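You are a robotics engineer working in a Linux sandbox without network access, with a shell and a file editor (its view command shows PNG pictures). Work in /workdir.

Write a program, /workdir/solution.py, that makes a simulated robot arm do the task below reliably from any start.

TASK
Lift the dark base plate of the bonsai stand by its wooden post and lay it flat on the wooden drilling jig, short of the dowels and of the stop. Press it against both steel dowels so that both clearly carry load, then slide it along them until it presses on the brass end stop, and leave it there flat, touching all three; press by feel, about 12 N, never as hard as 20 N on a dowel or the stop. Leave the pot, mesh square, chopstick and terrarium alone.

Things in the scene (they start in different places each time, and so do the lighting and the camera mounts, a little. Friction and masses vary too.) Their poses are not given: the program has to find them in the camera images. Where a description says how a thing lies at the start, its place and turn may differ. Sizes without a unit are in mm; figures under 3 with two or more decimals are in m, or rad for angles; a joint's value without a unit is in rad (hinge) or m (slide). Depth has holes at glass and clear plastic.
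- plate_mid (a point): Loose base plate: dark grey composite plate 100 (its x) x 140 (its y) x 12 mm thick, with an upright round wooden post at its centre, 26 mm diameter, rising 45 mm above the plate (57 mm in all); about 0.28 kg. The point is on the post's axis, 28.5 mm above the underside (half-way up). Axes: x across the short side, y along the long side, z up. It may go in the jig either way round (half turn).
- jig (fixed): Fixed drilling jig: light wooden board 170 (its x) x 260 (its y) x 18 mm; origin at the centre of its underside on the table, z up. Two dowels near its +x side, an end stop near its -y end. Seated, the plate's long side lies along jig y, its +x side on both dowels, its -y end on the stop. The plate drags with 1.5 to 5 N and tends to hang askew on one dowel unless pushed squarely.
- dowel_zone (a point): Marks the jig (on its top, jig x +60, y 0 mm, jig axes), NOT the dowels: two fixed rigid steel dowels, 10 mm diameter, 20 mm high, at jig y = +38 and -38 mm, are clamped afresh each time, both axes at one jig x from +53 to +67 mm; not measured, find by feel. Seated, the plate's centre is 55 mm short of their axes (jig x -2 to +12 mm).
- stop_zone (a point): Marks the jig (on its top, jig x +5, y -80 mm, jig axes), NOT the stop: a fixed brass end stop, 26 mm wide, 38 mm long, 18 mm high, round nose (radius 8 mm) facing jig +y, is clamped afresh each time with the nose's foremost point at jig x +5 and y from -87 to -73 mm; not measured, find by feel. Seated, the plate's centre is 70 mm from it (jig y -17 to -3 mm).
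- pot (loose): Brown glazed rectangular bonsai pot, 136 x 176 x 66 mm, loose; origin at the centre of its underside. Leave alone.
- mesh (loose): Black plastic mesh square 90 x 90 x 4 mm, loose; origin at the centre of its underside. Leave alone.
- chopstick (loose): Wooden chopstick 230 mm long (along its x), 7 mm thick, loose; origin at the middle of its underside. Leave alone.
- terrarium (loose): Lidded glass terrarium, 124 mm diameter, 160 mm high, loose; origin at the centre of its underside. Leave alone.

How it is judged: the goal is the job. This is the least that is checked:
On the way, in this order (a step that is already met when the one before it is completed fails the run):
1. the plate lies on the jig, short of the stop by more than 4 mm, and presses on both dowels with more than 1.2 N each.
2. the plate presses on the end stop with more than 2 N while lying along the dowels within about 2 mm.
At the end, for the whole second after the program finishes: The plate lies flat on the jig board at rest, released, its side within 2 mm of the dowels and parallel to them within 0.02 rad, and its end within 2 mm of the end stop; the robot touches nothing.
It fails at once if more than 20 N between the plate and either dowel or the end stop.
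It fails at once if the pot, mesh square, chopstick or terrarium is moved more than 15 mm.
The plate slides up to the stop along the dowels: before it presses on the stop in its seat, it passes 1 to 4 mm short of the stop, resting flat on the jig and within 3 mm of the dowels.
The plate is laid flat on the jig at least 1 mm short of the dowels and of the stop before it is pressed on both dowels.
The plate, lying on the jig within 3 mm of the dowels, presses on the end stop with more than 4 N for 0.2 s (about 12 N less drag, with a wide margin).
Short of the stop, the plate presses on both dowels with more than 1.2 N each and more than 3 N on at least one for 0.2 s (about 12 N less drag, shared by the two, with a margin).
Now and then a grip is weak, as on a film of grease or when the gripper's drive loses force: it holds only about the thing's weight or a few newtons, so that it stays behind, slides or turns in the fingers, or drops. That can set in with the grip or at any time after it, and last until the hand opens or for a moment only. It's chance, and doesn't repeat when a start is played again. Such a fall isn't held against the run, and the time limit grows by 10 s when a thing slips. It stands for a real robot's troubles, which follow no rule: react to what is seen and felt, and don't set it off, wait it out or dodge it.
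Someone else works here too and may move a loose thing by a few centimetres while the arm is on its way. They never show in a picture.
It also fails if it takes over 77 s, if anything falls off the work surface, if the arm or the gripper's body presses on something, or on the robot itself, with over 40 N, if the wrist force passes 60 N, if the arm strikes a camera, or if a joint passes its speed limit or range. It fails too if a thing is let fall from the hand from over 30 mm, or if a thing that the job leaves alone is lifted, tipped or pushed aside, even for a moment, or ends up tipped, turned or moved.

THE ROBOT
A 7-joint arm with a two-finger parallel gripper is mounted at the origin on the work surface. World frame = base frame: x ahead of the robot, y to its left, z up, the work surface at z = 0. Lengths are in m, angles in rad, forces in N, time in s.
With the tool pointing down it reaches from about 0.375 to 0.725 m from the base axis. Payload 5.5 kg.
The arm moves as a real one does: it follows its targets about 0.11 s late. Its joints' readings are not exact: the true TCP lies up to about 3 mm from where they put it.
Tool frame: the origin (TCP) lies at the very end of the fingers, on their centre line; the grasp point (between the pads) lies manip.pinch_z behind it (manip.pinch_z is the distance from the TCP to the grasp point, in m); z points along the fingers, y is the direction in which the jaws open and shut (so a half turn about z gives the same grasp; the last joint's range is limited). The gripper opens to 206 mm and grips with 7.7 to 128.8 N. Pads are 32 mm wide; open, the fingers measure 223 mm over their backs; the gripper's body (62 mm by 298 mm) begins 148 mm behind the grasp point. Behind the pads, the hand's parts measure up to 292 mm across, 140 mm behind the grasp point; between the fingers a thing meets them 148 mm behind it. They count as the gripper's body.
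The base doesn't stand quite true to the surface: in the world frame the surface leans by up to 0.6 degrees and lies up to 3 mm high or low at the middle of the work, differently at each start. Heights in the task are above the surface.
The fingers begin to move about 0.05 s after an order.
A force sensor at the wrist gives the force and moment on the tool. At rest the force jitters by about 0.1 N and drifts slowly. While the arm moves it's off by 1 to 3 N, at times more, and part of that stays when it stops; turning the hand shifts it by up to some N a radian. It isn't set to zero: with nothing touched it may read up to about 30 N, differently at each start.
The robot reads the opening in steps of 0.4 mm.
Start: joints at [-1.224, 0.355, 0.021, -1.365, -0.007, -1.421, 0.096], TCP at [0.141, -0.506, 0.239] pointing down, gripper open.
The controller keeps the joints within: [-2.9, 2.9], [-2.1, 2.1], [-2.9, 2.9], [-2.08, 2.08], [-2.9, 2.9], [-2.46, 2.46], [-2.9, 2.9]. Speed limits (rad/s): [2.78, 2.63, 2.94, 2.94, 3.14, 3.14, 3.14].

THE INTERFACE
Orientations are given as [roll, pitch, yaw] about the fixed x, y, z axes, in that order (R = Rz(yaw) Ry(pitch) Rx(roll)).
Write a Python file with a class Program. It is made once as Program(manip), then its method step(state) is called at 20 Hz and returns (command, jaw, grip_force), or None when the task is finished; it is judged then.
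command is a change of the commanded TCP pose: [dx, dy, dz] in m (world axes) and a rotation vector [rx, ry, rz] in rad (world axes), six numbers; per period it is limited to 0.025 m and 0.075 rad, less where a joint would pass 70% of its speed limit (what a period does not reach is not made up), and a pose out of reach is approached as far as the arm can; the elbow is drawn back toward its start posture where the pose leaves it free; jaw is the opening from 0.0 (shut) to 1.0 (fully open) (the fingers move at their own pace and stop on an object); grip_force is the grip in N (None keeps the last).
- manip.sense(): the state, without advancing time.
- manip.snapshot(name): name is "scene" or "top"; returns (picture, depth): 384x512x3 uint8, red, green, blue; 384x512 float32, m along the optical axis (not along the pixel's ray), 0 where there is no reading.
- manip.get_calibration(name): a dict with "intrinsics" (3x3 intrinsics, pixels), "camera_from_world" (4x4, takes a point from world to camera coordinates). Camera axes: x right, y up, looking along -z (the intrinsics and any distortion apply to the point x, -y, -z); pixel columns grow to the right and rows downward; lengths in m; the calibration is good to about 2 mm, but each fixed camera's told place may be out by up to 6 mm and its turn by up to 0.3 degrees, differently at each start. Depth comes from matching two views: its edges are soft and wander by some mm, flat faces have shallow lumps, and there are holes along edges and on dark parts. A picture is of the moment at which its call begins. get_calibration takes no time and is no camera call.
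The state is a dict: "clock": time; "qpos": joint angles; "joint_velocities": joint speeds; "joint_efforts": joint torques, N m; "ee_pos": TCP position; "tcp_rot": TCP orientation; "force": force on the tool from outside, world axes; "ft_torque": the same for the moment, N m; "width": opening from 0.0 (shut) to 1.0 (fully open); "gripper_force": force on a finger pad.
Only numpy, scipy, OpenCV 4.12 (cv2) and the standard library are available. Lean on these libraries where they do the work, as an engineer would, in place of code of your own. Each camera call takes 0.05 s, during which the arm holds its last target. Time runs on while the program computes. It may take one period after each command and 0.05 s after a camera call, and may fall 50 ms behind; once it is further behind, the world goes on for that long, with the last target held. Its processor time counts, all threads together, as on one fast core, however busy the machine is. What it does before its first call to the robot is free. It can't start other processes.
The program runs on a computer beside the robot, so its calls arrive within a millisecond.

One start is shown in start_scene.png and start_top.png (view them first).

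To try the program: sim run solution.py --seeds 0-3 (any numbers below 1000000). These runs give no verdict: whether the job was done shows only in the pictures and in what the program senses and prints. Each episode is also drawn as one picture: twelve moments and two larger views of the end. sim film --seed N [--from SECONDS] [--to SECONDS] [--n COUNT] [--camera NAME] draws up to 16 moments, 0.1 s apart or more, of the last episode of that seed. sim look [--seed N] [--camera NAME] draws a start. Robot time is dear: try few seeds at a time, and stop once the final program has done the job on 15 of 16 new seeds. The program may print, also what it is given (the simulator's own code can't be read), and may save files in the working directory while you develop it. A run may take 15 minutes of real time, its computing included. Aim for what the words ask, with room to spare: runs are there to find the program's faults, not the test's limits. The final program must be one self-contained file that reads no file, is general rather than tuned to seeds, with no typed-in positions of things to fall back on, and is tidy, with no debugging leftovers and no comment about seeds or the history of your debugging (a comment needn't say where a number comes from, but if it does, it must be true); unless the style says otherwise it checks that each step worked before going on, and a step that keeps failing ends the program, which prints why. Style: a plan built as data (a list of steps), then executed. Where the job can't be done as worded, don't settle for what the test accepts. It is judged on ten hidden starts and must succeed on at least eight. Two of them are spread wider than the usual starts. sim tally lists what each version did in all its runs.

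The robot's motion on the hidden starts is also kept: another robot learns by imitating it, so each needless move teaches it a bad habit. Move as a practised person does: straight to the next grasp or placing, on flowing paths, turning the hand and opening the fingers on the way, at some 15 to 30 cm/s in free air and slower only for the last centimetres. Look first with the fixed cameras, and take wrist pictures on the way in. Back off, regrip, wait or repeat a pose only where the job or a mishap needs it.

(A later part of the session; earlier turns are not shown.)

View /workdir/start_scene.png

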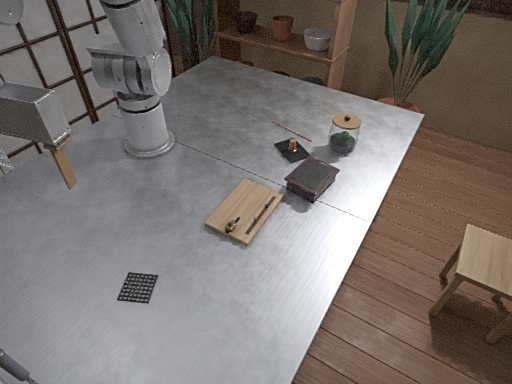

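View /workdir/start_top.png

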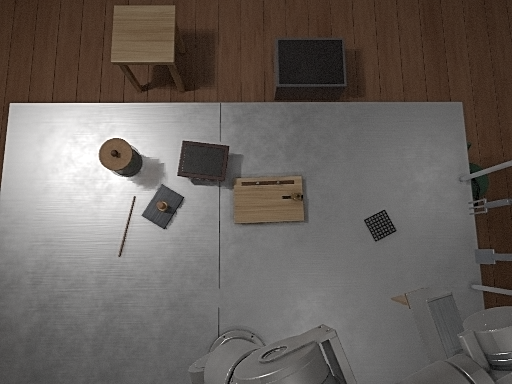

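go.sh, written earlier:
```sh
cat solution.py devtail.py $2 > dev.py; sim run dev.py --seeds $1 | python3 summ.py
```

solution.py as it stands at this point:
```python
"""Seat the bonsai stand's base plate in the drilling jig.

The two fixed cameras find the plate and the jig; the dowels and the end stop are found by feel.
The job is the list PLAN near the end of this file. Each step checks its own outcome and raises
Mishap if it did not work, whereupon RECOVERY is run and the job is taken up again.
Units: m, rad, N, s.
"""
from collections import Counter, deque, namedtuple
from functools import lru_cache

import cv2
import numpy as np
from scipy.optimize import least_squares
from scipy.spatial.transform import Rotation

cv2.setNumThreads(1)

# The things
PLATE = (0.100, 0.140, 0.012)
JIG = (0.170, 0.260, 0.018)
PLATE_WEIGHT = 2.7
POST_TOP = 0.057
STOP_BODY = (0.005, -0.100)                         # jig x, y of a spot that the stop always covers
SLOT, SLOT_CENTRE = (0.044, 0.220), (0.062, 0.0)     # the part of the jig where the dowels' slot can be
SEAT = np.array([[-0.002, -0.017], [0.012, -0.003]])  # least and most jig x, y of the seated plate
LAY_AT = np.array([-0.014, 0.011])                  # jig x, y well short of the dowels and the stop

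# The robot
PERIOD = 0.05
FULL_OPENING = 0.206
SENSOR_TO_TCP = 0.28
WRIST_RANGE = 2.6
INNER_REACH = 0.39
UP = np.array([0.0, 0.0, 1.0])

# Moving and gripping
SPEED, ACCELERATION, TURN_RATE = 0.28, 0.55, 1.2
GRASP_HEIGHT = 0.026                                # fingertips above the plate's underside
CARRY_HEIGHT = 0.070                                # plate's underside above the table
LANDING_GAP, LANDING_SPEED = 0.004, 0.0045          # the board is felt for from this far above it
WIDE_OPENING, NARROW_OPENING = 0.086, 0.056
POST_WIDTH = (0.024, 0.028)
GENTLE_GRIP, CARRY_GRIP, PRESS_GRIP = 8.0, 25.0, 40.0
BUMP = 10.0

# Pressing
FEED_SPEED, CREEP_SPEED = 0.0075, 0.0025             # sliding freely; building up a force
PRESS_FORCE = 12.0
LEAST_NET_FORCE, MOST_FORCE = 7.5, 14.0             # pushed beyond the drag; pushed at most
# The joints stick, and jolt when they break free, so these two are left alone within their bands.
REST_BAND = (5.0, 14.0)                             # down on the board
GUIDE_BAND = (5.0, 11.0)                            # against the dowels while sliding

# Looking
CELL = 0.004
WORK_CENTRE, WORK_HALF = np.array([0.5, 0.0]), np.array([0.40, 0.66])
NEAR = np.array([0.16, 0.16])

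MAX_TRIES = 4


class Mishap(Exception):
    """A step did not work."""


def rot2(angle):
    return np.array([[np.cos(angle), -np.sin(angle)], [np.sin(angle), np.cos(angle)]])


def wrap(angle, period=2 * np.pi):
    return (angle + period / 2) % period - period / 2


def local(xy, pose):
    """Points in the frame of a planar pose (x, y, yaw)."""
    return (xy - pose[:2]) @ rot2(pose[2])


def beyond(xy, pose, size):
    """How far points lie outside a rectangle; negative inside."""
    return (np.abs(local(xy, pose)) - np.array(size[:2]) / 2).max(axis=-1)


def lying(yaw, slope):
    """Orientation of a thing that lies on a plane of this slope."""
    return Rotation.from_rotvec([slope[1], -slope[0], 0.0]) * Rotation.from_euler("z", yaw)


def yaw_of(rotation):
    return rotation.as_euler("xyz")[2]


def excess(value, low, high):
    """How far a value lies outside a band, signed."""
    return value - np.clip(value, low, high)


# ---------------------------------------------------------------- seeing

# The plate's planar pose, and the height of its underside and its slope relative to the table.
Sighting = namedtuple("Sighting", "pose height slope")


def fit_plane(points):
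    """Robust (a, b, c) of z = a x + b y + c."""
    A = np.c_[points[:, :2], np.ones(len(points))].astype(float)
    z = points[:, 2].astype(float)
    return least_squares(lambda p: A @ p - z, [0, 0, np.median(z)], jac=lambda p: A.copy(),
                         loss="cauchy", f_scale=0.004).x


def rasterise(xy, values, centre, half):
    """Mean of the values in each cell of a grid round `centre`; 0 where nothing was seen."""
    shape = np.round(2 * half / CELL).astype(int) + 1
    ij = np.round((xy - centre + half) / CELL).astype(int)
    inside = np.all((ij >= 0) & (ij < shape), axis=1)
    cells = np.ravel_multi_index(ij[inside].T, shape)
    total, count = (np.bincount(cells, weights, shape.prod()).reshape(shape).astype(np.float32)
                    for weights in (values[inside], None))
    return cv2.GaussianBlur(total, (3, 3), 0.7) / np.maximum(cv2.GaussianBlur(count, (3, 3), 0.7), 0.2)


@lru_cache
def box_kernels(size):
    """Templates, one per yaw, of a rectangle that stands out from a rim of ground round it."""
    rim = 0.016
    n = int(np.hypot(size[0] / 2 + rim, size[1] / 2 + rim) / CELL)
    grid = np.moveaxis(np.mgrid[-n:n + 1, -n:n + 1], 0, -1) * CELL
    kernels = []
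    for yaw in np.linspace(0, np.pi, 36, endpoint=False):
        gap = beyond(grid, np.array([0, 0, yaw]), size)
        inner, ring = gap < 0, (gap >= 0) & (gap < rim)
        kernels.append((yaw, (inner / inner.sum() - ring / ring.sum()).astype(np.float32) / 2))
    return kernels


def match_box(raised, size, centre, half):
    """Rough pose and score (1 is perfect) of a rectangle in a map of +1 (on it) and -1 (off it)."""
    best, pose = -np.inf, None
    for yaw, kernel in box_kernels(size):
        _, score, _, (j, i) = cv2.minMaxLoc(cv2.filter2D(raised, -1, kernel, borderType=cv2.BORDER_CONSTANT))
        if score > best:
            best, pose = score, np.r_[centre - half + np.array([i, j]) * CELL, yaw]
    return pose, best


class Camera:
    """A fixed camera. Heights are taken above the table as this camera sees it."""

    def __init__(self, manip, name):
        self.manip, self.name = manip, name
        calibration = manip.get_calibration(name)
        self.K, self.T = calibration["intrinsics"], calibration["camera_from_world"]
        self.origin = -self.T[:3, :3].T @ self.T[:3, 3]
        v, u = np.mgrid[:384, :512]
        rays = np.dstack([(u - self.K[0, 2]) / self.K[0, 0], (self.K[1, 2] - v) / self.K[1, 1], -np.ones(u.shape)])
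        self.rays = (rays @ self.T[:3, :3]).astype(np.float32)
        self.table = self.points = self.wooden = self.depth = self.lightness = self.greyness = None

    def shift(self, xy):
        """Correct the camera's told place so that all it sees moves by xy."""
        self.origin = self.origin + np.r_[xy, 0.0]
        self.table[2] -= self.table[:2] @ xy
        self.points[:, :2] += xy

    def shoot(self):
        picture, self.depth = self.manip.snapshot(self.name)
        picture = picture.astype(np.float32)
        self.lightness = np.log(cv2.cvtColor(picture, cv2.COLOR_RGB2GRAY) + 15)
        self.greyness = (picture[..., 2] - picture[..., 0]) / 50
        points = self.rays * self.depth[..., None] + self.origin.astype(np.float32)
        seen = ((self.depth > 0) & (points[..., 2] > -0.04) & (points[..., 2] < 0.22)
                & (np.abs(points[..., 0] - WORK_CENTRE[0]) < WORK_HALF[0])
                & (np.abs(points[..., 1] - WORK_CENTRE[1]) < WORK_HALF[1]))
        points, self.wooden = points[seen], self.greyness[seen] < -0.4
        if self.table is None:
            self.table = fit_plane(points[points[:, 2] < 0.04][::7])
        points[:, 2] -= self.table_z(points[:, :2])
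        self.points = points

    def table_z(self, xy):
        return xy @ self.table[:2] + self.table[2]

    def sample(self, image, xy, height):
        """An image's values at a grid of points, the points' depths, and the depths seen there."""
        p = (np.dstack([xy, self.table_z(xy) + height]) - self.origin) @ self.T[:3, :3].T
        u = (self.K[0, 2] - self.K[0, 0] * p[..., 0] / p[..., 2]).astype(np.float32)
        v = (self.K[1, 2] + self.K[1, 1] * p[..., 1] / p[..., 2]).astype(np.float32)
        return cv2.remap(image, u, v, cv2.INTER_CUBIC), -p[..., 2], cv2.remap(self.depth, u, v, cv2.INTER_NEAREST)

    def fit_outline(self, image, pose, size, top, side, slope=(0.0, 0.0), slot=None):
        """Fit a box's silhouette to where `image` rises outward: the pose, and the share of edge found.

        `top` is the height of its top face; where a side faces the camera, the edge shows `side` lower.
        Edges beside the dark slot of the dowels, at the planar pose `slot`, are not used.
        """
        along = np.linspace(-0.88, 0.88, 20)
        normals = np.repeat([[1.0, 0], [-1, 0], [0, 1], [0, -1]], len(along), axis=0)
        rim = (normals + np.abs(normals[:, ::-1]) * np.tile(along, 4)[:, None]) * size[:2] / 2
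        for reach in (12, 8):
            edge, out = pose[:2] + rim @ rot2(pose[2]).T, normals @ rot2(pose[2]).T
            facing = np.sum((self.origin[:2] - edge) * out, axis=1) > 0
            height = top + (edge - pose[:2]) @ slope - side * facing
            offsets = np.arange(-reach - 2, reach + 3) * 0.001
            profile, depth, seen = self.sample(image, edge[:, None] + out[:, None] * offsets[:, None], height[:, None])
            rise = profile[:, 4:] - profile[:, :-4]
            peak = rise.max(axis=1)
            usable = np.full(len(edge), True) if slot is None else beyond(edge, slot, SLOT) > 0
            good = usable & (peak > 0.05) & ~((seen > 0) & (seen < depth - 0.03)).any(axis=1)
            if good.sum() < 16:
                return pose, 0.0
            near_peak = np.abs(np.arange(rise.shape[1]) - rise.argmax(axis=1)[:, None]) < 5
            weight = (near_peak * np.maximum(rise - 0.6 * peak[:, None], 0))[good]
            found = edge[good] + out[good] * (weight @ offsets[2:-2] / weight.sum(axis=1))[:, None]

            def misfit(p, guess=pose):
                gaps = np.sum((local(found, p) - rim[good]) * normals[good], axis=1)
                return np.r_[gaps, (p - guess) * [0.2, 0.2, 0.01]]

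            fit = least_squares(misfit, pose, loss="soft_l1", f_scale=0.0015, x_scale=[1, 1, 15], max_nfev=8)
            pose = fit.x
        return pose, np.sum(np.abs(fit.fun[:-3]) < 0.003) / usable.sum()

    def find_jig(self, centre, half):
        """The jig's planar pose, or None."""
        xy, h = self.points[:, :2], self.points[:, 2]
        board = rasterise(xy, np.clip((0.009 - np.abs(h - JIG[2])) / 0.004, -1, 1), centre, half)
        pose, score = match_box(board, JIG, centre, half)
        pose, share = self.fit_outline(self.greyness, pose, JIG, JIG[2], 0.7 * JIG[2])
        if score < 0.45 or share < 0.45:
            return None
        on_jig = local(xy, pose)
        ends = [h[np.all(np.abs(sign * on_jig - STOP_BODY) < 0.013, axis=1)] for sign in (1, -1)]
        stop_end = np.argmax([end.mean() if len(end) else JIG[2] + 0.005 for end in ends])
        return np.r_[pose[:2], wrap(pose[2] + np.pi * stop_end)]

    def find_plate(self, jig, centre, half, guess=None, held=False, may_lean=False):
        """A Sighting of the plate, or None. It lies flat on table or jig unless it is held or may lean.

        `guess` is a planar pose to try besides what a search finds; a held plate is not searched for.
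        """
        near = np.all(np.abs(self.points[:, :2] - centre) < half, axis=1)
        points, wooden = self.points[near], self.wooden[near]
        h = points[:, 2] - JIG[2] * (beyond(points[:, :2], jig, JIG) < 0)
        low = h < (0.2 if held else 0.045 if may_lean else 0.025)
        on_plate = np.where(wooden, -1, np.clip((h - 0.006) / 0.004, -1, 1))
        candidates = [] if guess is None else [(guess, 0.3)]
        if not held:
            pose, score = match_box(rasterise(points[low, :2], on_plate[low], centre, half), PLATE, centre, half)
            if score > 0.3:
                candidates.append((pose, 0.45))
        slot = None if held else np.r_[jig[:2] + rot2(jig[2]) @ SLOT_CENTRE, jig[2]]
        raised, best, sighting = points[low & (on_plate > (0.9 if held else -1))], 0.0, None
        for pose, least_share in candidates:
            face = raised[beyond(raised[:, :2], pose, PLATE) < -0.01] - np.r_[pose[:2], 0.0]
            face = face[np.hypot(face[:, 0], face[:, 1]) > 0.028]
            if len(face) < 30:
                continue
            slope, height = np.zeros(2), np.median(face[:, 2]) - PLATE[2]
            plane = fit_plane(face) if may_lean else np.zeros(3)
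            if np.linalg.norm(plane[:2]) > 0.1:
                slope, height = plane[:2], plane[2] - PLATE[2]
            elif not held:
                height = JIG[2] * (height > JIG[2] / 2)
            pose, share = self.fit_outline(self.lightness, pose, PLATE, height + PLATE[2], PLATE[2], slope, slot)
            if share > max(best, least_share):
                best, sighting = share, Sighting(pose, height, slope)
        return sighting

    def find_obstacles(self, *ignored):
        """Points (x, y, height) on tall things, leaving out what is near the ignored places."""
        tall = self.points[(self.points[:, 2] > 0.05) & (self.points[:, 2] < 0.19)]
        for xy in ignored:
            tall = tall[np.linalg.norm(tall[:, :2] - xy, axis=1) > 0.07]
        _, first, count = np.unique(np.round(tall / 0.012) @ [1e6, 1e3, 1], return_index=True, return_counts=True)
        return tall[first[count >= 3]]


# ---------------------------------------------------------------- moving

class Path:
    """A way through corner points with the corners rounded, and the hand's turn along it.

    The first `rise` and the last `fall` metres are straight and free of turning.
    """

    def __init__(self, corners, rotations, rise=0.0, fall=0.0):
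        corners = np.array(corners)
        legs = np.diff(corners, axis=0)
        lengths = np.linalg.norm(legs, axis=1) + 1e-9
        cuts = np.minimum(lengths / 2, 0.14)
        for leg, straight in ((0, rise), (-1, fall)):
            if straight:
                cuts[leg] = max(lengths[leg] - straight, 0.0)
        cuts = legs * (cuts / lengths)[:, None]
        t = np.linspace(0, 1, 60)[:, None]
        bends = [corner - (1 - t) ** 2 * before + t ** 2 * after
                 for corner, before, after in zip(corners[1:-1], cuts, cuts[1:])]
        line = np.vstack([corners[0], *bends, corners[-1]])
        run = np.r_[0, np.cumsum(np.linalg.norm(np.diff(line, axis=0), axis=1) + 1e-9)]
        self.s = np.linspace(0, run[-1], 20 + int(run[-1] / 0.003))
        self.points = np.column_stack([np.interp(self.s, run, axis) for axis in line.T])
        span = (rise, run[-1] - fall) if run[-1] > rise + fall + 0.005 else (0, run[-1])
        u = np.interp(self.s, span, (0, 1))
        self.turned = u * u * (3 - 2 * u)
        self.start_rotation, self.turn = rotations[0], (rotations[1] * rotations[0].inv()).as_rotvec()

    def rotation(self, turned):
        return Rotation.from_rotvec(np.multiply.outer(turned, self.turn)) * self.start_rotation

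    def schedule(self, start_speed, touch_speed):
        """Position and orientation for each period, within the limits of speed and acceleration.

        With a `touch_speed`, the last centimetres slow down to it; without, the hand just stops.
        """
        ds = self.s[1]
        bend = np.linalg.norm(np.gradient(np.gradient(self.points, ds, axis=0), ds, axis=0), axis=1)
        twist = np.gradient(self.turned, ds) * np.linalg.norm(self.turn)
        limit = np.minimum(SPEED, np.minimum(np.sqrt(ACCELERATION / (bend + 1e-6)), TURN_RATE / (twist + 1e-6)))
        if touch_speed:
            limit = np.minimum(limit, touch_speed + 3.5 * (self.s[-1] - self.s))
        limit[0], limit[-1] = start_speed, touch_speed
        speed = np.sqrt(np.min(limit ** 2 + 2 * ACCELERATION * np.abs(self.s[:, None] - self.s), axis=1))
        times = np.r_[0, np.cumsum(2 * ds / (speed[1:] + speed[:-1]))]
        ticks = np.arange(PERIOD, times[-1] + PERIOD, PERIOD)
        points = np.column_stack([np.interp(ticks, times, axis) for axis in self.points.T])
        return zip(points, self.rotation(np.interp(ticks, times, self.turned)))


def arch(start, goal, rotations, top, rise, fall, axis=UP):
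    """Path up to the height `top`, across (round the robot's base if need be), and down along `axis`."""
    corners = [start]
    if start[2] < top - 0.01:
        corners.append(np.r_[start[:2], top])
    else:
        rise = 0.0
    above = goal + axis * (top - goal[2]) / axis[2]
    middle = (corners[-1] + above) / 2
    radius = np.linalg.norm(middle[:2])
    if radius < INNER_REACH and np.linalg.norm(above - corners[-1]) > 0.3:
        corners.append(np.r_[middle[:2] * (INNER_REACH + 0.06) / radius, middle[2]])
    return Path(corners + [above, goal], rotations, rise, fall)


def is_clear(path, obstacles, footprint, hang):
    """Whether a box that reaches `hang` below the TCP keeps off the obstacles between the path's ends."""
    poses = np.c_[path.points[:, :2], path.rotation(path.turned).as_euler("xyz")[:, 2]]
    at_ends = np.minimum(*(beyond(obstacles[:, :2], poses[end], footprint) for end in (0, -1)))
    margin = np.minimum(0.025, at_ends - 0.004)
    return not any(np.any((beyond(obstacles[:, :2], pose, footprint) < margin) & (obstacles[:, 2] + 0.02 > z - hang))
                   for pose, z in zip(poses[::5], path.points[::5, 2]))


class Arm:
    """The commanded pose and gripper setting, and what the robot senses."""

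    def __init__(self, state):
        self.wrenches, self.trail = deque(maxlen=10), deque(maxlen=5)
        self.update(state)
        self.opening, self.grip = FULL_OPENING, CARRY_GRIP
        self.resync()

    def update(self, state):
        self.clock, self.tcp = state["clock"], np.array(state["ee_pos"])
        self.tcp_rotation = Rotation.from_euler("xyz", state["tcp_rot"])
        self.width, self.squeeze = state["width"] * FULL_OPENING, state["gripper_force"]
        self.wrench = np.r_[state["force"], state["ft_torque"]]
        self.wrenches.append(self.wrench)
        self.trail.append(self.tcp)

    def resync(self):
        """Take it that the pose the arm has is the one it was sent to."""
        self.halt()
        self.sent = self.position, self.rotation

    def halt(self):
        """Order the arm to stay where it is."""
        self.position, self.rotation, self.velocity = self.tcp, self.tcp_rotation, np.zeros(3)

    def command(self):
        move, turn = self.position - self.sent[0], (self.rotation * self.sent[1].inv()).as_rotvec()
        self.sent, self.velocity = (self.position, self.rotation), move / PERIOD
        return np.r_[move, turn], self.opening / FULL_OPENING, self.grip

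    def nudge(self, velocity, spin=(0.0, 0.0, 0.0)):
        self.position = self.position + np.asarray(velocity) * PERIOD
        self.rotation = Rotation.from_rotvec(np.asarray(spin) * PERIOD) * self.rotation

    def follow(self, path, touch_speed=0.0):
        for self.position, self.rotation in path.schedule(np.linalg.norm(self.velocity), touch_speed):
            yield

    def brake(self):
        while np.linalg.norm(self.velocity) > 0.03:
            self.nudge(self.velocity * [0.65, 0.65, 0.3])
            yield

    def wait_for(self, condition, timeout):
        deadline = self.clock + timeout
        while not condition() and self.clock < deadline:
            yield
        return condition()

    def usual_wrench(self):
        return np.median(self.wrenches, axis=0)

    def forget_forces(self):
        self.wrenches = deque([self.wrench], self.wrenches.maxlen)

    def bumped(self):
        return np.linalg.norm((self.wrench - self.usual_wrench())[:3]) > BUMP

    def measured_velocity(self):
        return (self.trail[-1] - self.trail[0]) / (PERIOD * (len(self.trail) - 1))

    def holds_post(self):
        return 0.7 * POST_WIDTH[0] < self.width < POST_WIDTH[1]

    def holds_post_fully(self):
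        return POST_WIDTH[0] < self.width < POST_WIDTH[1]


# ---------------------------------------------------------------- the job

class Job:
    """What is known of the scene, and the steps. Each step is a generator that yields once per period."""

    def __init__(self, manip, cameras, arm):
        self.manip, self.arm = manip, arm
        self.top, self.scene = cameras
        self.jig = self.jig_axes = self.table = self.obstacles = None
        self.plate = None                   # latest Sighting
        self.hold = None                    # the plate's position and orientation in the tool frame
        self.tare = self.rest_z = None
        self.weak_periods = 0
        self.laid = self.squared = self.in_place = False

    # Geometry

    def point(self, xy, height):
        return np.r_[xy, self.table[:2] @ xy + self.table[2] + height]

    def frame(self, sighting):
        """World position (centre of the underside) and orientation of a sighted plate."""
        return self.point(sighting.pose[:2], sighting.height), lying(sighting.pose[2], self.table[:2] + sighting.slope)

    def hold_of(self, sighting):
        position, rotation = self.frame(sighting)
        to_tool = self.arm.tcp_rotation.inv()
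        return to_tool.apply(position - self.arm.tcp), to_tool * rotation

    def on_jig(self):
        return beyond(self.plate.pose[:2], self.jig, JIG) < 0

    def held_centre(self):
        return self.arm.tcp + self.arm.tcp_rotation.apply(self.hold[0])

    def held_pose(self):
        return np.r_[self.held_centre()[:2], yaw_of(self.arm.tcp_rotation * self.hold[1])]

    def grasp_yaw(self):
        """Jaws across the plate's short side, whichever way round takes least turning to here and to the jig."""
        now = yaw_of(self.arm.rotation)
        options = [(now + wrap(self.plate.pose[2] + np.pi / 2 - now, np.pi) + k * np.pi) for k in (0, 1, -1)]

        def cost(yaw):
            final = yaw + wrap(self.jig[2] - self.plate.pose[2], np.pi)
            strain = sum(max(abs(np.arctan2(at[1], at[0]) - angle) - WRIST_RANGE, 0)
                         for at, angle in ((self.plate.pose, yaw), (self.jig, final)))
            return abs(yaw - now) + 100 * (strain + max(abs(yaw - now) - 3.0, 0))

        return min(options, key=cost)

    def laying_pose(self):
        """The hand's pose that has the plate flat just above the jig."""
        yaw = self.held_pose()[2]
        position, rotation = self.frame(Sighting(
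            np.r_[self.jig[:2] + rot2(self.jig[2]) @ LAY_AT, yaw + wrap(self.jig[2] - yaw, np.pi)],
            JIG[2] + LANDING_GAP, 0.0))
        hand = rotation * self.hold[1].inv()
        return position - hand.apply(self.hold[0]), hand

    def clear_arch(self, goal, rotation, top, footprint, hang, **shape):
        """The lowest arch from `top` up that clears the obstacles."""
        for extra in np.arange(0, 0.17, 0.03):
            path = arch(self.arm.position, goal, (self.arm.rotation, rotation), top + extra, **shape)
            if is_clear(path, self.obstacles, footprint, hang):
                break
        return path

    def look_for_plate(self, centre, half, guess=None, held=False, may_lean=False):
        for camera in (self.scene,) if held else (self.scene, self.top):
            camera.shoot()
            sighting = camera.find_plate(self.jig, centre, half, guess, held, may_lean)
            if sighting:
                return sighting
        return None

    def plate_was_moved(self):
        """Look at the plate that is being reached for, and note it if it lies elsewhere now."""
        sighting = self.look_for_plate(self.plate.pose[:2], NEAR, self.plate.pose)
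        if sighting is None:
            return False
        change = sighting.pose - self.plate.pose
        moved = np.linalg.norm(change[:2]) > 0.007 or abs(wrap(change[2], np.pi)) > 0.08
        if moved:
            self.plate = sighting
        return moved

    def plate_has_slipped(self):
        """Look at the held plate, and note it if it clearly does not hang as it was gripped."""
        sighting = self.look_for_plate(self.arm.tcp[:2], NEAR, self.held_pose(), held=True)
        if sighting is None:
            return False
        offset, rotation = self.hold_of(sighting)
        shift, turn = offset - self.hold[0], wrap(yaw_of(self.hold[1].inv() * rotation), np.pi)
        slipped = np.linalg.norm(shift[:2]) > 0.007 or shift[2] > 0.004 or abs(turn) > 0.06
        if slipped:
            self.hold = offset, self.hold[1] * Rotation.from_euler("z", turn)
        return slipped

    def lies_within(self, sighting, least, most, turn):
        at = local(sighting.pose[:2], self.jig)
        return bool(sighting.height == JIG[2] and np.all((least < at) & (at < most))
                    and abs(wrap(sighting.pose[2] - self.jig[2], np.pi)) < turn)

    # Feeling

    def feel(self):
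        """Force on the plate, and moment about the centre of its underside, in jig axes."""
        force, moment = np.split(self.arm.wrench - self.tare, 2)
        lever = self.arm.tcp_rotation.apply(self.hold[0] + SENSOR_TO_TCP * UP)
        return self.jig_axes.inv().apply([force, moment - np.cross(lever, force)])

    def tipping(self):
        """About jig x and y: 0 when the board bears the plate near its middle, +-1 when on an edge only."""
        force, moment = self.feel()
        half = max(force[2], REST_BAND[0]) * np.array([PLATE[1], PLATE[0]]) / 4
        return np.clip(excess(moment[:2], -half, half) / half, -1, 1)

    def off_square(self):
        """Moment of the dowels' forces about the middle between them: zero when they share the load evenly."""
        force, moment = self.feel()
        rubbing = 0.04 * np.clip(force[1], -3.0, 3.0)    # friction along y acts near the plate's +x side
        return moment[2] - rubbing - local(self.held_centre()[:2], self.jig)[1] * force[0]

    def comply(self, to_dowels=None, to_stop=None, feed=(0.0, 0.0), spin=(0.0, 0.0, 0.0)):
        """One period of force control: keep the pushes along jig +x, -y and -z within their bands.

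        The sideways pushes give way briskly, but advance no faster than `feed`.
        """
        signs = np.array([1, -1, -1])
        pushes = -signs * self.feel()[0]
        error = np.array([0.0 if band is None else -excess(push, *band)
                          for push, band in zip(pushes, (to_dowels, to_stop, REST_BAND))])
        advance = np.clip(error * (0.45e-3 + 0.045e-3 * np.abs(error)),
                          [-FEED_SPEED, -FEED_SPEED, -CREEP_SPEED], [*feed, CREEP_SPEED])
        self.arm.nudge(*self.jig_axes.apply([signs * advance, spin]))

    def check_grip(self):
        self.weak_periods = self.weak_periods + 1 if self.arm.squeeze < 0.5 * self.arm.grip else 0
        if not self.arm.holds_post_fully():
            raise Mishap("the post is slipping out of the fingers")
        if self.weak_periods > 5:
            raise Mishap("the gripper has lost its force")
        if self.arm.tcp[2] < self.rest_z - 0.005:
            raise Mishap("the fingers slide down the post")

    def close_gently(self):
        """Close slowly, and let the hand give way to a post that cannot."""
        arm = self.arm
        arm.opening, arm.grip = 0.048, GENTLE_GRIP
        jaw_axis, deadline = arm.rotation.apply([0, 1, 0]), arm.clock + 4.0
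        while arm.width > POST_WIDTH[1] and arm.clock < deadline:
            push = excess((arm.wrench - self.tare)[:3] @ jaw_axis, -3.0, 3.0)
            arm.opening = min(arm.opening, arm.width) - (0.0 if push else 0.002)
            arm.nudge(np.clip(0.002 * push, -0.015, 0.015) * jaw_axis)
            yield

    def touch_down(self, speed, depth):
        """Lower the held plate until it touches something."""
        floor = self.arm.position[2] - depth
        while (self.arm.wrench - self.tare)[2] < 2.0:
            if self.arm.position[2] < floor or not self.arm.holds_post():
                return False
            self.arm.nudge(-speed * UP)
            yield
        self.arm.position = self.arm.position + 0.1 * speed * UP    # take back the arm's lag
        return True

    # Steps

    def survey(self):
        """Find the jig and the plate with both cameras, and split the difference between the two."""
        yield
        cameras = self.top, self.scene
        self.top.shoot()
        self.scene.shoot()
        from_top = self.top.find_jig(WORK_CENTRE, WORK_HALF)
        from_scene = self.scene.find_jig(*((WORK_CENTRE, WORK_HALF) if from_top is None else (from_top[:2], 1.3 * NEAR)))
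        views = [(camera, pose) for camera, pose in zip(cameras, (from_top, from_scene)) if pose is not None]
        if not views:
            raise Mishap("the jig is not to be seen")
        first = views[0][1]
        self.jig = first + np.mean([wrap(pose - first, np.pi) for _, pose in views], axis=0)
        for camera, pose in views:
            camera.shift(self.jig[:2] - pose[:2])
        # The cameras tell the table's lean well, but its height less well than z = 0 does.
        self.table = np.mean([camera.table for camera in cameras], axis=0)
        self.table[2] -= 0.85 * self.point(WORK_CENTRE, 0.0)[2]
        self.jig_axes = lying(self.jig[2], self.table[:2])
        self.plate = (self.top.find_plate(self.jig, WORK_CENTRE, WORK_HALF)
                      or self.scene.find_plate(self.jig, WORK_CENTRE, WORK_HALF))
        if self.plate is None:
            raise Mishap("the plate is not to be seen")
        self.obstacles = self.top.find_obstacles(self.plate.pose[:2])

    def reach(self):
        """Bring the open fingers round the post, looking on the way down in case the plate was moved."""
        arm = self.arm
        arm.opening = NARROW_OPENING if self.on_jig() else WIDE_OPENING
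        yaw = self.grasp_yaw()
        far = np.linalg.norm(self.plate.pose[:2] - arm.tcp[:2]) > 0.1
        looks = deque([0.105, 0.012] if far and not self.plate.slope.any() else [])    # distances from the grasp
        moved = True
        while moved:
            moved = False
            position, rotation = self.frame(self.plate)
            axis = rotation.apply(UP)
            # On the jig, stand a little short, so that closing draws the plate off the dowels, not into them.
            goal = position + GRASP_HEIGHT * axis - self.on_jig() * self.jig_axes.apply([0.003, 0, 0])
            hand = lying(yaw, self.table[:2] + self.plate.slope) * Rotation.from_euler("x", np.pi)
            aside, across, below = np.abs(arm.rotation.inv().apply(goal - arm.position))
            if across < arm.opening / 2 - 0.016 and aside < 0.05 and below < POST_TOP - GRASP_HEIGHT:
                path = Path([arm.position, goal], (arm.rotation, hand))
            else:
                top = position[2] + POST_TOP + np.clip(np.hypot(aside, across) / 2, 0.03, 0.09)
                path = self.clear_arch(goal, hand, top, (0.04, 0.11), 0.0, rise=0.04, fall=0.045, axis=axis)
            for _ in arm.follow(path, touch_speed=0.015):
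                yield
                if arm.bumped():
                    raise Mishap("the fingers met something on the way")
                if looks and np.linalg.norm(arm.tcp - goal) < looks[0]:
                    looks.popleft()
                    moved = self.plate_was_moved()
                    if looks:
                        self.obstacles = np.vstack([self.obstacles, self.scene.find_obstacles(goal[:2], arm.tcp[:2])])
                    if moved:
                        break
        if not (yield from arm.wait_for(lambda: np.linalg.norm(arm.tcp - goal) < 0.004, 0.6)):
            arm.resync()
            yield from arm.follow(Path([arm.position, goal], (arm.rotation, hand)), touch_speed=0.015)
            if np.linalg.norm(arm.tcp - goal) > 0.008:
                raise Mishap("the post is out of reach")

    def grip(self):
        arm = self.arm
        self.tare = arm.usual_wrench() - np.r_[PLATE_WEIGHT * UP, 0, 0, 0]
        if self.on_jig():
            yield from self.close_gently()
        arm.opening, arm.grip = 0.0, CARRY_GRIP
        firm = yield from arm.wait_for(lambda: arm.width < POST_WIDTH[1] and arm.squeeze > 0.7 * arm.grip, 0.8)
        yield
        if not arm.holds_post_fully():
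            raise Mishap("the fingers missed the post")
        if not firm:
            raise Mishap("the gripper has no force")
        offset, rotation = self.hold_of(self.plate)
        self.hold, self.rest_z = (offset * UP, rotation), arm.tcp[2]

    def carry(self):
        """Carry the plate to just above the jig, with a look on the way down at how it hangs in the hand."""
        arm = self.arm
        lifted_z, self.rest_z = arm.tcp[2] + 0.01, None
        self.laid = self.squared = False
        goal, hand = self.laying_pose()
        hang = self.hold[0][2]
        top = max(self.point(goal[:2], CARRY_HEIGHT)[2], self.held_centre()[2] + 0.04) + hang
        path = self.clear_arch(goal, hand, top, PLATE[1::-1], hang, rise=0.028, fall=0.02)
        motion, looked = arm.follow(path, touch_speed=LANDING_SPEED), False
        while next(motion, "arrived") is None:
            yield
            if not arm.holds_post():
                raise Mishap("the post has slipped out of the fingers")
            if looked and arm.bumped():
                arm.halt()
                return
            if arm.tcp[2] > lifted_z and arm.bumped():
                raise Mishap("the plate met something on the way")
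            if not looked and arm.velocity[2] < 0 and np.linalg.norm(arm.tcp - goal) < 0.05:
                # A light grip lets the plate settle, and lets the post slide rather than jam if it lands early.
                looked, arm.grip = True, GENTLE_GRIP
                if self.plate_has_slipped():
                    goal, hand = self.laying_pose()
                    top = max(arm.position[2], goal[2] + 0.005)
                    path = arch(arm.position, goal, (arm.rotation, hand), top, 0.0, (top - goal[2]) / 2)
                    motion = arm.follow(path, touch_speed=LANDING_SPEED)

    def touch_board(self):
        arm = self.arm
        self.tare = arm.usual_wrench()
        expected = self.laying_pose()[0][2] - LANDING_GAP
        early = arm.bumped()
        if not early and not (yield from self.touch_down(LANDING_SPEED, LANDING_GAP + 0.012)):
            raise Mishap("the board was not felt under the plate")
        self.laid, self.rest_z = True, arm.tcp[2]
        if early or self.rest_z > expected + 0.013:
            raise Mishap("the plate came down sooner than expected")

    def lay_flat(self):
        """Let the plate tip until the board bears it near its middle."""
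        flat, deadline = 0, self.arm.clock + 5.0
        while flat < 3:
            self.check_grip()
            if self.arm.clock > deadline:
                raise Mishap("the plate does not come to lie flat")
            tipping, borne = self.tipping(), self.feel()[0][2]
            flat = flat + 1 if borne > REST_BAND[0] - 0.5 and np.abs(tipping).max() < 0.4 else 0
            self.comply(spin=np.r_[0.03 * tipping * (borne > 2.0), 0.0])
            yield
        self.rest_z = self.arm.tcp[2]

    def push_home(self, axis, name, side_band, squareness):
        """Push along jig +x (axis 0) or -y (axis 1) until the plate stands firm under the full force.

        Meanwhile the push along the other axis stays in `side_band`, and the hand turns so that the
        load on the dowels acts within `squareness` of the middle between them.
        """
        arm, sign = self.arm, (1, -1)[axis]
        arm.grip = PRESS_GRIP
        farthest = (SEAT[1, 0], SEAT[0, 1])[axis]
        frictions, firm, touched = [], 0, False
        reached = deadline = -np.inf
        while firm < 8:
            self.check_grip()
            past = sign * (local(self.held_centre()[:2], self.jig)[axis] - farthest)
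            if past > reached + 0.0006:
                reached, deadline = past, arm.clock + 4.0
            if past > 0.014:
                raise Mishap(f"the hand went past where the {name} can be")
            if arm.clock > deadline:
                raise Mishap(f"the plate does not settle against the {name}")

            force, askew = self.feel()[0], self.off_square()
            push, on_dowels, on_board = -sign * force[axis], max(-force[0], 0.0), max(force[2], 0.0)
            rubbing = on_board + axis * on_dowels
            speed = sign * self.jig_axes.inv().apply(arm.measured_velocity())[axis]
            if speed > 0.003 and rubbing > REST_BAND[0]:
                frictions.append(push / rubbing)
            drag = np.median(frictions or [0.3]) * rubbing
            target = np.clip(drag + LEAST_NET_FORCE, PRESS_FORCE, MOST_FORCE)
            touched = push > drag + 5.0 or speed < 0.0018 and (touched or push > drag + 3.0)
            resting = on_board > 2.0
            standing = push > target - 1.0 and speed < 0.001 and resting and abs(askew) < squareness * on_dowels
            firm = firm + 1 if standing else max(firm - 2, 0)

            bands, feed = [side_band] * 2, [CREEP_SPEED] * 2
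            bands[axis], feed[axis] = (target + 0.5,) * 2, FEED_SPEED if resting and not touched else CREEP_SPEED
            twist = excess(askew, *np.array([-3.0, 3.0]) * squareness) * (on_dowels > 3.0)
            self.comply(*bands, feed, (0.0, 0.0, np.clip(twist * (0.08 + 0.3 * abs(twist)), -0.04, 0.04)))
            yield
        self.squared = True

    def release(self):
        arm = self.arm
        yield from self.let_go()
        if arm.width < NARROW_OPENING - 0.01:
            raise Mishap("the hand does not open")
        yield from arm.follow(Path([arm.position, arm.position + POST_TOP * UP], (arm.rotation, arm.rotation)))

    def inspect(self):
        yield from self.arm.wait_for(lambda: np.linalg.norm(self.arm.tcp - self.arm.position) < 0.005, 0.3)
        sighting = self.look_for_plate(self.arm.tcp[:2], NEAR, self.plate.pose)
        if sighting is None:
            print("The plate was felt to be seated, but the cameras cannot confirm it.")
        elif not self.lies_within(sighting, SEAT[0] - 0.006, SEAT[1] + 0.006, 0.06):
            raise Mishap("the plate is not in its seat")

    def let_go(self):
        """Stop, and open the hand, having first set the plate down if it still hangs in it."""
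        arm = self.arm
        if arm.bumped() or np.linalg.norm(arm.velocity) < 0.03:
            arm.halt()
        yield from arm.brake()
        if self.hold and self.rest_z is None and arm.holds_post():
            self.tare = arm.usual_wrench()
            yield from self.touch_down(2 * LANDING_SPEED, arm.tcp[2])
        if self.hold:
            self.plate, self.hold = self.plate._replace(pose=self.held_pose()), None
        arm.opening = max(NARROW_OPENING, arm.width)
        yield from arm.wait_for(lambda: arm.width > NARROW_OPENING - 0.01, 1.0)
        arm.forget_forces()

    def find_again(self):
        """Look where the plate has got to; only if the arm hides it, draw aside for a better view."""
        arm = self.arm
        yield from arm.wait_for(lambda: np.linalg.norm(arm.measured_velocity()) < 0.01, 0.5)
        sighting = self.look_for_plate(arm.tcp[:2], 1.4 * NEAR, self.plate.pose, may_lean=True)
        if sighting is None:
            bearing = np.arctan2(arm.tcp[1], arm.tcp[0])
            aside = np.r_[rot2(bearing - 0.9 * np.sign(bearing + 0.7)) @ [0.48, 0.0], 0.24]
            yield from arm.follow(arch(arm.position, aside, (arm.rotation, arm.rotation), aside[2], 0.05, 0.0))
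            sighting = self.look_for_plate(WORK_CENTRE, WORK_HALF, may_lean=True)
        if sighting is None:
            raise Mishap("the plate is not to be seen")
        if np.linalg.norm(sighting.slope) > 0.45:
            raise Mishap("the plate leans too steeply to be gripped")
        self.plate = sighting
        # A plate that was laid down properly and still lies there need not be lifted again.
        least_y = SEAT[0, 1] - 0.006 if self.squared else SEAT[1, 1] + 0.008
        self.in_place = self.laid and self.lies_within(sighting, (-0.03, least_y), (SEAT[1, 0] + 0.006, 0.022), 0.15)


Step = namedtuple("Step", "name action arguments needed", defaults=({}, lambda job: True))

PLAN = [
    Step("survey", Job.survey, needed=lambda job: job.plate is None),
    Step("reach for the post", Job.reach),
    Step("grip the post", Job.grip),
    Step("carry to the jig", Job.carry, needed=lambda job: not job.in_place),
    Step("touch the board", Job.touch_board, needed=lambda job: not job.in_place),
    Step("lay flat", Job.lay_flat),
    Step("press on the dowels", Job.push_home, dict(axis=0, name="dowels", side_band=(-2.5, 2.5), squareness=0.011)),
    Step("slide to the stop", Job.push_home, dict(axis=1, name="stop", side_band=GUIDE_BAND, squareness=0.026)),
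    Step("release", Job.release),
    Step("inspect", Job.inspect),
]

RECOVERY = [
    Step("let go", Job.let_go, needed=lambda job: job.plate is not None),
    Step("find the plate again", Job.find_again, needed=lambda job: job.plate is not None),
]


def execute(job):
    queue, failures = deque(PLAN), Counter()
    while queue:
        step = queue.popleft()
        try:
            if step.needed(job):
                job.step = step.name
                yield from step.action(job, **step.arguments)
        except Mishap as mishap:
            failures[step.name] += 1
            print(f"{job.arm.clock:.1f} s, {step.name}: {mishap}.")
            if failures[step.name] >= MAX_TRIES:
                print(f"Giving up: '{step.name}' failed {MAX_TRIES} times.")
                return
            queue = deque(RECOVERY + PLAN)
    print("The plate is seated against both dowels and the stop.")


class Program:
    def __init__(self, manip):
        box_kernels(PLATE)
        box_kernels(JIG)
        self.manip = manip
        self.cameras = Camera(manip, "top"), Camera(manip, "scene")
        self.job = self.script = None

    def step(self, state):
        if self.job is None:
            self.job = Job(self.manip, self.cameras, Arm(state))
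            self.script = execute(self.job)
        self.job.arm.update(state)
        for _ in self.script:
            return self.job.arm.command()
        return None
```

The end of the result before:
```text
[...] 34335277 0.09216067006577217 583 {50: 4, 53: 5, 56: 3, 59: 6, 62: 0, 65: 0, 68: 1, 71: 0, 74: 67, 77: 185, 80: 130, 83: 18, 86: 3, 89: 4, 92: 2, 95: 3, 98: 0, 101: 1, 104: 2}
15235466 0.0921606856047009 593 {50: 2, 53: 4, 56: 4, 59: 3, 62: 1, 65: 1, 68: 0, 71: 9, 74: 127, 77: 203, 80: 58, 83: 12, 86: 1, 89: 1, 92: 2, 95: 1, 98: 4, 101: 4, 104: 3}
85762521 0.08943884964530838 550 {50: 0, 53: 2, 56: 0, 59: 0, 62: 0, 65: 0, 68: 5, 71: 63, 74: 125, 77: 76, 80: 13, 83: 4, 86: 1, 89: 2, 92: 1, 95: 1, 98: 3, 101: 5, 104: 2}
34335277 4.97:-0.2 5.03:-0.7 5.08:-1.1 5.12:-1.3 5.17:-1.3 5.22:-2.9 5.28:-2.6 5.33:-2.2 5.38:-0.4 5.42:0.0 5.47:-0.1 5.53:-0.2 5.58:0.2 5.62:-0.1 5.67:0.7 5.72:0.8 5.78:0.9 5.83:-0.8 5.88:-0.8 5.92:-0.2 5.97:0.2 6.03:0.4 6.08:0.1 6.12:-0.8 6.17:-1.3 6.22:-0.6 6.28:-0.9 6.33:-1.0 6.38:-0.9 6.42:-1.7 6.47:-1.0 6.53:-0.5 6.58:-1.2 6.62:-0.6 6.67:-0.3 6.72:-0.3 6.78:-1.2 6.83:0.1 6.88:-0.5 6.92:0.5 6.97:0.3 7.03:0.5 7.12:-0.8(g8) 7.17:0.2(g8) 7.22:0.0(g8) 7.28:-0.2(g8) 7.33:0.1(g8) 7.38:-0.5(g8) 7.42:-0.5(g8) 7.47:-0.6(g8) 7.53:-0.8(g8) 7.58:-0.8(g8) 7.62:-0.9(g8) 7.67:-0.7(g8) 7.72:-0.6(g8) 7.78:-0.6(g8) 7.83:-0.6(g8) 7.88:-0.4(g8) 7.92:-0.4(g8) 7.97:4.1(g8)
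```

```bash
cd /workdir; python3 - <<'E'
s=open('solution.py').read()
def rep(a,b):
    global s
    assert s.count(a)==1,(a,s.count(a)); s=s.replace(a,b)
def between(a,b,new):
    global s
    i=s.index(a);j=s.index(b,i);s=s[:i]+new+s[j:]
between("    def touch_down(self","        self.arm.position = self.arm.position + 0.1",'''    def touch_down(self, speed, depth, slant=0.0):
        """Lower the held plate until it touches something, moving up to `slant` toward the dowels meanwhile."""
        lowered = 0.0
        while (self.arm.wrench - self.tare)[2] < 2.0:
            if lowered > depth or not self.arm.holds_post():
                return False
            self.arm.nudge(self.jig_axes.apply([speed * (lowered < slant), 0.0, -speed]))
            lowered += speed * PERIOD
            yield
''')
rep("self.touch_down(LANDING_SPEED, LANDING_GAP + 0.012)","self.touch_down(LANDING_SPEED, LANDING_GAP + 0.012, LANDING_SLANT)")
rep('''    def touch_board(self):
''','''    def touch_board(self):
        """Land on a slant: the joints then need not reverse, and jolt, when the sideways push begins."""
''')
rep("LAY_AT = np.array([-0.014, 0.011])","LAY_AT = np.array([-0.019, 0.011])")
rep("WIDE_OPENING, NARROW","LANDING_SLANT = 0.006\nWIDE_OPENING, NARROW")
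rep("GENTLE_GRIP, CARRY_GRIP, PRESS_GRIP = 8.0, 25.0, 40.0","GENTLE_GRIP, DOWEL_GRIP, FIRM_GRIP = 8.0, 12.0, 25.0")
s=s.replace("CARRY_GRIP","FIRM_GRIP")
rep("def push_home(self, axis, name, side_band, squareness):","def push_home(self, axis, name, grip, side_band, squareness):")
rep("arm.grip = PRESS_GRIP","arm.grip = grip")
rep('''Job.push_home, dict(axis=0, name="dowels", ''','''Job.push_home,
         dict(axis=0, name="dowels", grip=DOWEL_GRIP, ''')
rep('''Job.push_home, dict(axis=1, name="stop", ''','''Job.push_home,
         dict(axis=1, name="stop", grip=FIRM_GRIP, ''')
rep("resting = on_board > 2.0","resting = 2.0 < on_board < REST_BAND[1] + 5.0")
rep("[-FEED_SPEED, -FEED_SPEED, -CREEP_SPEED]","[-FEED_SPEED, -FEED_SPEED, -1.5 * CREEP_SPEED]")
rep("> 0.007 or abs(wrap(change","> 0.009 or abs(wrap(change")
rep("""            if share > max(best, least_share):
                best, sighting = share, Sighting(pose, height, slope)
""","""            if share > best:
                best, sighting = share, Sighting(pose, height, slope) if share > least_share else None
""")
rep("""        return sighting

    def find_obst""","""        return sighting

    def find_obst""")
rep("""            if share > best:
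                best, sighting = share, Sighting(pose, height, slope) if share > least_share else None
""","""            if share > best:
                best, sighting = share + 0.05, Sighting(pose, height, slope) if share > least_share else None
""")
open('solution.py','w').write(s)
E
cat > drop.py <<'E'

_P2=Program
class Program(_P2):
    left=None
    def step(s,st):
        r=super().step(st);j=s.job
        if r is None: return r
        if j.step.startswith('carry') and s.left is None and j.hold:
            D=[0.2,0.135,0.10,0.05][int(abs(j.jig[0])*1e3)%4]
            if np.linalg.norm(j.arm.tcp[:2]-j.jig[:2])<D+0.03: s.left=3;print('  DROP at',local(j.arm.tcp[:2],j.jig))
        if s.left: s.left-=1;return r[0],0.17,r[2]
        return r
E
rm -f logs/*; sh go.sh 9,11,12,13 drop.py
```

```text
seed 9: ran (25.42 s, 0.27 s of it while the program computed)
  peaks (forces smoothed over 0.04 s; joint_speed as a share of its limit): {'wrist_N': 27.31, 'joint_speed': 0.19}; upsets: ['plate was moved 22 mm at 3.7 s']
  printed:
    log 54711761
      | touch  12.2-13.2 Fmax [0.4 0.4 0.5] Fend [-0.0 -0.1 0.3] Mend [2.2 -0.9 -0.4] sq 9 air 1.00 at [-15.1 10.6] tilt [-0.9 0.3 -0.0]
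      | lay fl 13.2-14.1 Fmax [2.5 0.7 9.1] Fend [1.2 0.4 5.2] Mend [1.5 8.2 0.1] sq -6 air 0.28 at [-12.9 10.1] tilt [-1.7 -2.2 -0.2]
      | press  14.1-18.5 Fmax [11.7 3.9 29.1] Fend [11.6 -1.3 11.9] Mend [-3.5 -21.4 -8.8] sq 7 air 0.00 at [3.0 9.4] tilt [-2.5 1.8 17.4]
      | slide  18.5-23.2 Fmax [12.8 13.4 17.1] Fend [11.2 13.2 14.1] Mend [-36.8 -24.7 15.0] sq -9 air 0.00 at [3.0 -11.9] tilt [1.8 2.6 12.1]
      0.05 look top sc 0.69 sh [1.0] h 0.0000 sl [0. 0.] injig [-0.0792  0.4647] 0.747
      4.02 look scene sc 0.58 sh [0.54, 0.7] h 0.0000 sl [0. 0.] injig [-0.1003  0.4559] 0.746
      4.82 look scene sc 0.53 sh [0.61, 0.62] h 0.0000 sl [0. 0.] injig [-0.1003  0.4563] 0.750
      DROP at [-0.0294  0.0656]
    7.7 s, carry to the jig: the post has slipped out of the fingers.
      8.22 look scene sc 0.62 sh [0.74, 0.72] h 0.0180 sl [0. 0.] injig [-0.0204  0.0271] -0.001
      11.17 look scene sc 0.00 sh [0.56] h 0.0700 sl [0. 0.] injig [-0.0153  0.0148] 0.002 dhold [-0.0019 -0.0034  0.0003] 0.004
      24.07 look scene sc 0.70 sh [0.75, 0.76] h 0.0180 sl [0. 0.] injig [ 0.0097 -0.0112] 0.004
    The plate is seated against both dowels and the stop.
seed 11: ran (25.82 s, 0.27 s of it while the program computed)
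  peaks (forces smoothed over 0.04 s; joint_speed as a share of its limit): {'wrist_N': 21.2, 'joint_speed': 0.46}
  printed:
    log 54708472
      | touch  14.7-15.8 Fmax [0.5 0.3 0.5] Fend [-0.1 -0.0 0.2] Mend [-0.2 3.9 -0.1] sq -145 air 1.00 at [-14.7 10.7] tilt [1.1 0.2 0.8]
      | lay fl 15.8-15.9 Fmax [4.8 1.5 19.3] Fend [2.9 0.6 11.4] Mend [8.5 -1.6 0.7] sq 5 air 0.00 at [-14.0 10.5] tilt [1.0 0.1 0.8]
      | press  16.0-19.5 Fmax [11.6 0.5 18.6] Fend [11.4 -1.4 14.2] Mend [1.7 -8.9 -11.0] sq 6 air 0.07 at [4.0 11.9] tilt [4.2 -2.7 3.4]
      | slide  19.5-23.6 Fmax [11.8 13.1 15.9] Fend [10.0 12.9 15.2] Mend [-23.0 -2.5 10.3] sq -10 air 0.00 at [3.9 -8.0] tilt [7.2 -1.7 -3.3]
      0.05 look top sc 0.73 sh [0.9] h 0.0000 sl [0. 0.] injig [-0.0626  0.5188] -0.938
      3.87 look scene sc 0.56 sh [0.88, 0.86] h 0.0000 sl [0. 0.] injig [-0.0627  0.5201] -0.944
      4.62 look scene sc 0.48 sh [0.82, 0.8] h 0.0000 sl [0. 0.] injig [-0.0624  0.5204] -0.942
      DROP at [-0.0302  0.1154]
    7.5 s, carry to the jig: the post has slipped out of the fingers.
      8.07 look scene sc 0.42 sh [0.42, 0.3] h 0.0180 sl [0. 0.] injig [-0.0285  0.0345] -0.024
    10.9 s, grip the post: the fingers missed the post.
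      11.17 look scene sc 0.39 sh [0.39, 0.61] h 0.0180 sl [0. 0.] injig [-0.0278  0.0763] -0.018
      13.72 look scene sc 0.00 sh [0.51] h 0.0685 sl [0. 0.] injig [-0.0244  0.0194] 0.034 dhold [ 0.0005 -0.0043 -0.0003] 0.035
      24.47 look scene sc 0.71 sh [0.77, 0.75] h 0.0180 sl [0. 0.] injig [ 0.0024 -0.0096] 0.001
    The plate is seated against both dowels and the stop.
seed 12: ran (21.64 s, 0.29 s of it while the program computed)
  peaks (forces smoothed over 0.04 s; joint_speed as a share of its limit): {'wrist_N': 19.0, 'joint_speed': 0.34}
  printed:
    log 55014358
      | touch  11.5-12.7 Fmax [0.4 0.6 0.6] Fend [0.4 0.5 -0.0] Mend [-16.2 -12.3 0.2] sq -45 air 1.00 at [-13.7 11.1] tilt [0.0 0.0 -0.9]
      | lay fl 12.8-13.4 Fmax [3.4 2.5 17.0] Fend [1.1 1.6 10.6] Mend [-19.3 -0.4 -0.1] sq -50 air 0.38 at [-12.0 10.4] tilt [-1.5 -1.4 -0.9]
      | press  13.4-16.4 Fmax [11.4 2.0 20.6] Fend [11.3 -0.5 14.2] Mend [-7.9 -32.0 -6.6] sq 7 air 0.00 at [-1.3 10.2] tilt [-1.8 4.9 8.5]
      | slide  16.5-19.4 Fmax [11.7 11.8 16.0] Fend [10.4 11.8 13.8] Mend [-39.1 -20.2 5.3] sq -11 air 0.00 at [-1.3 -4.3] tilt [-0.3 5.6 7.0]
      0.05 look top sc 0.67 sh [0.93] h 0.0000 sl [0. 0.] injig [-0.1448  0.3682] -0.247
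      3.64 look scene sc 0.58 sh [0.88, 0.84] h 0.0000 sl [0. 0.] injig [-0.1459  0.3674] -0.239
      4.34 look scene sc 0.45 sh [0.68, 0.7] h 0.0000 sl [0. 0.] injig [-0.1458  0.3682] -0.253
      DROP at [-0.0501  0.1059]
    6.8 s, carry to the jig: the post has slipped out of the fingers.
      7.34 look scene sc 0.44 sh [0.65, 0.47] h 0.0180 sl [0. 0.] injig [-0.0292  0.0455] -0.007
      10.29 look scene sc 0.00 sh [0.85] h 0.0679 sl [0. 0.] injig [-0.0209  0.0305] 0.003 dhold [-0.014  -0.0004  0.001 ] 0.009
      20.29 look scene sc 0.65 sh [0.73, 0.75] h 0.0180 sl [0. 0.] injig [ 0.0026 -0.0056] 0.007
    The plate is seated against both dowels and the stop.
seed 13: ran (29.27 s, 0.38 s of it while the program computed)
  peaks (forces smoothed over 0.04 s; joint_speed as a share of its limit): {'wrist_N': 35.02, 'joint_speed': 0.48}; upsets: ['plate was moved 32 mm at 2.5 s']
  printed:
    log 55020162
      | touch  14.5-15.7 Fmax [0.6 0.6 1.9] Fend [0.5 -0.2 1.3] Mend [8.5 -6.2 2.1] sq 68 air 0.96 at [-13.9 10.6] tilt [-1.0 -0.0 -0.1]
      | lay fl 15.7-15.8 Fmax [4.2 1.5 19.1] Fend [4.0 1.4 18.1] Mend [0.9 -5.6 1.4] sq -0 air 0.00 at [-13.5 10.4] tilt [-1.4 0.2 -0.1]
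      | press  15.9-22.2 Fmax [24.2 3.5 30.3] Fend [12.1 0.5 2.7] Mend [3.4 9.2 -0.4] sq 8 air 0.50 at [-4.1 10.6] tilt [-1.1 0.2 3.6]
      | slide  22.3-27.0 Fmax [20.7 17.0 30.9] Fend [4.6 12.4 6.4] Mend [-26.0 -9.0 8.1] sq -17 air 0.03 at [-4.6 -8.0] tilt [-0.5 -1.4 -1.3]
      0.05 look top sc 0.73 sh [0.93] h 0.0000 sl [0. 0.] injig [-0.1843  0.2026] -0.418
      3.23 look scene sc 0.55 sh [0.44, 0.86] h 0.0000 sl [0. 0.] injig [-0.1966  0.1735] -0.409
      4.03 look scene sc 0.49 sh [0.79, 0.81] h 0.0000 sl [0. 0.] injig [-0.1973  0.1739] -0.403
      DROP at [-0.1221  0.1097]
    5.8 s, carry to the jig: the post has slipped out of the fingers.
      6.42 look scene sc 0.45 sh [0.21, 0.4]
      6.42 look top sc 0.20 sh [0.15]
      9.07 look scene sc 0.58 sh [0.71] h 0.0119 sl [ 0.2397 -0.012 ] injig [-0.1124  0.0775] -0.005
      13.47 look scene sc 0.00 sh [0.49] h 0.0680 sl [0. 0.] injig [-0.0186  0.02  ] 0.002 dhold [-0.0047 -0.001  -0.0006] 0.011
      27.93 look scene sc 0.65 sh [0.67, 0.65] h 0.0180 sl [0. 0.] injig [ 0.0009 -0.0038] -0.025
    The plate is seated against both dowels and the stop.
4 run
```

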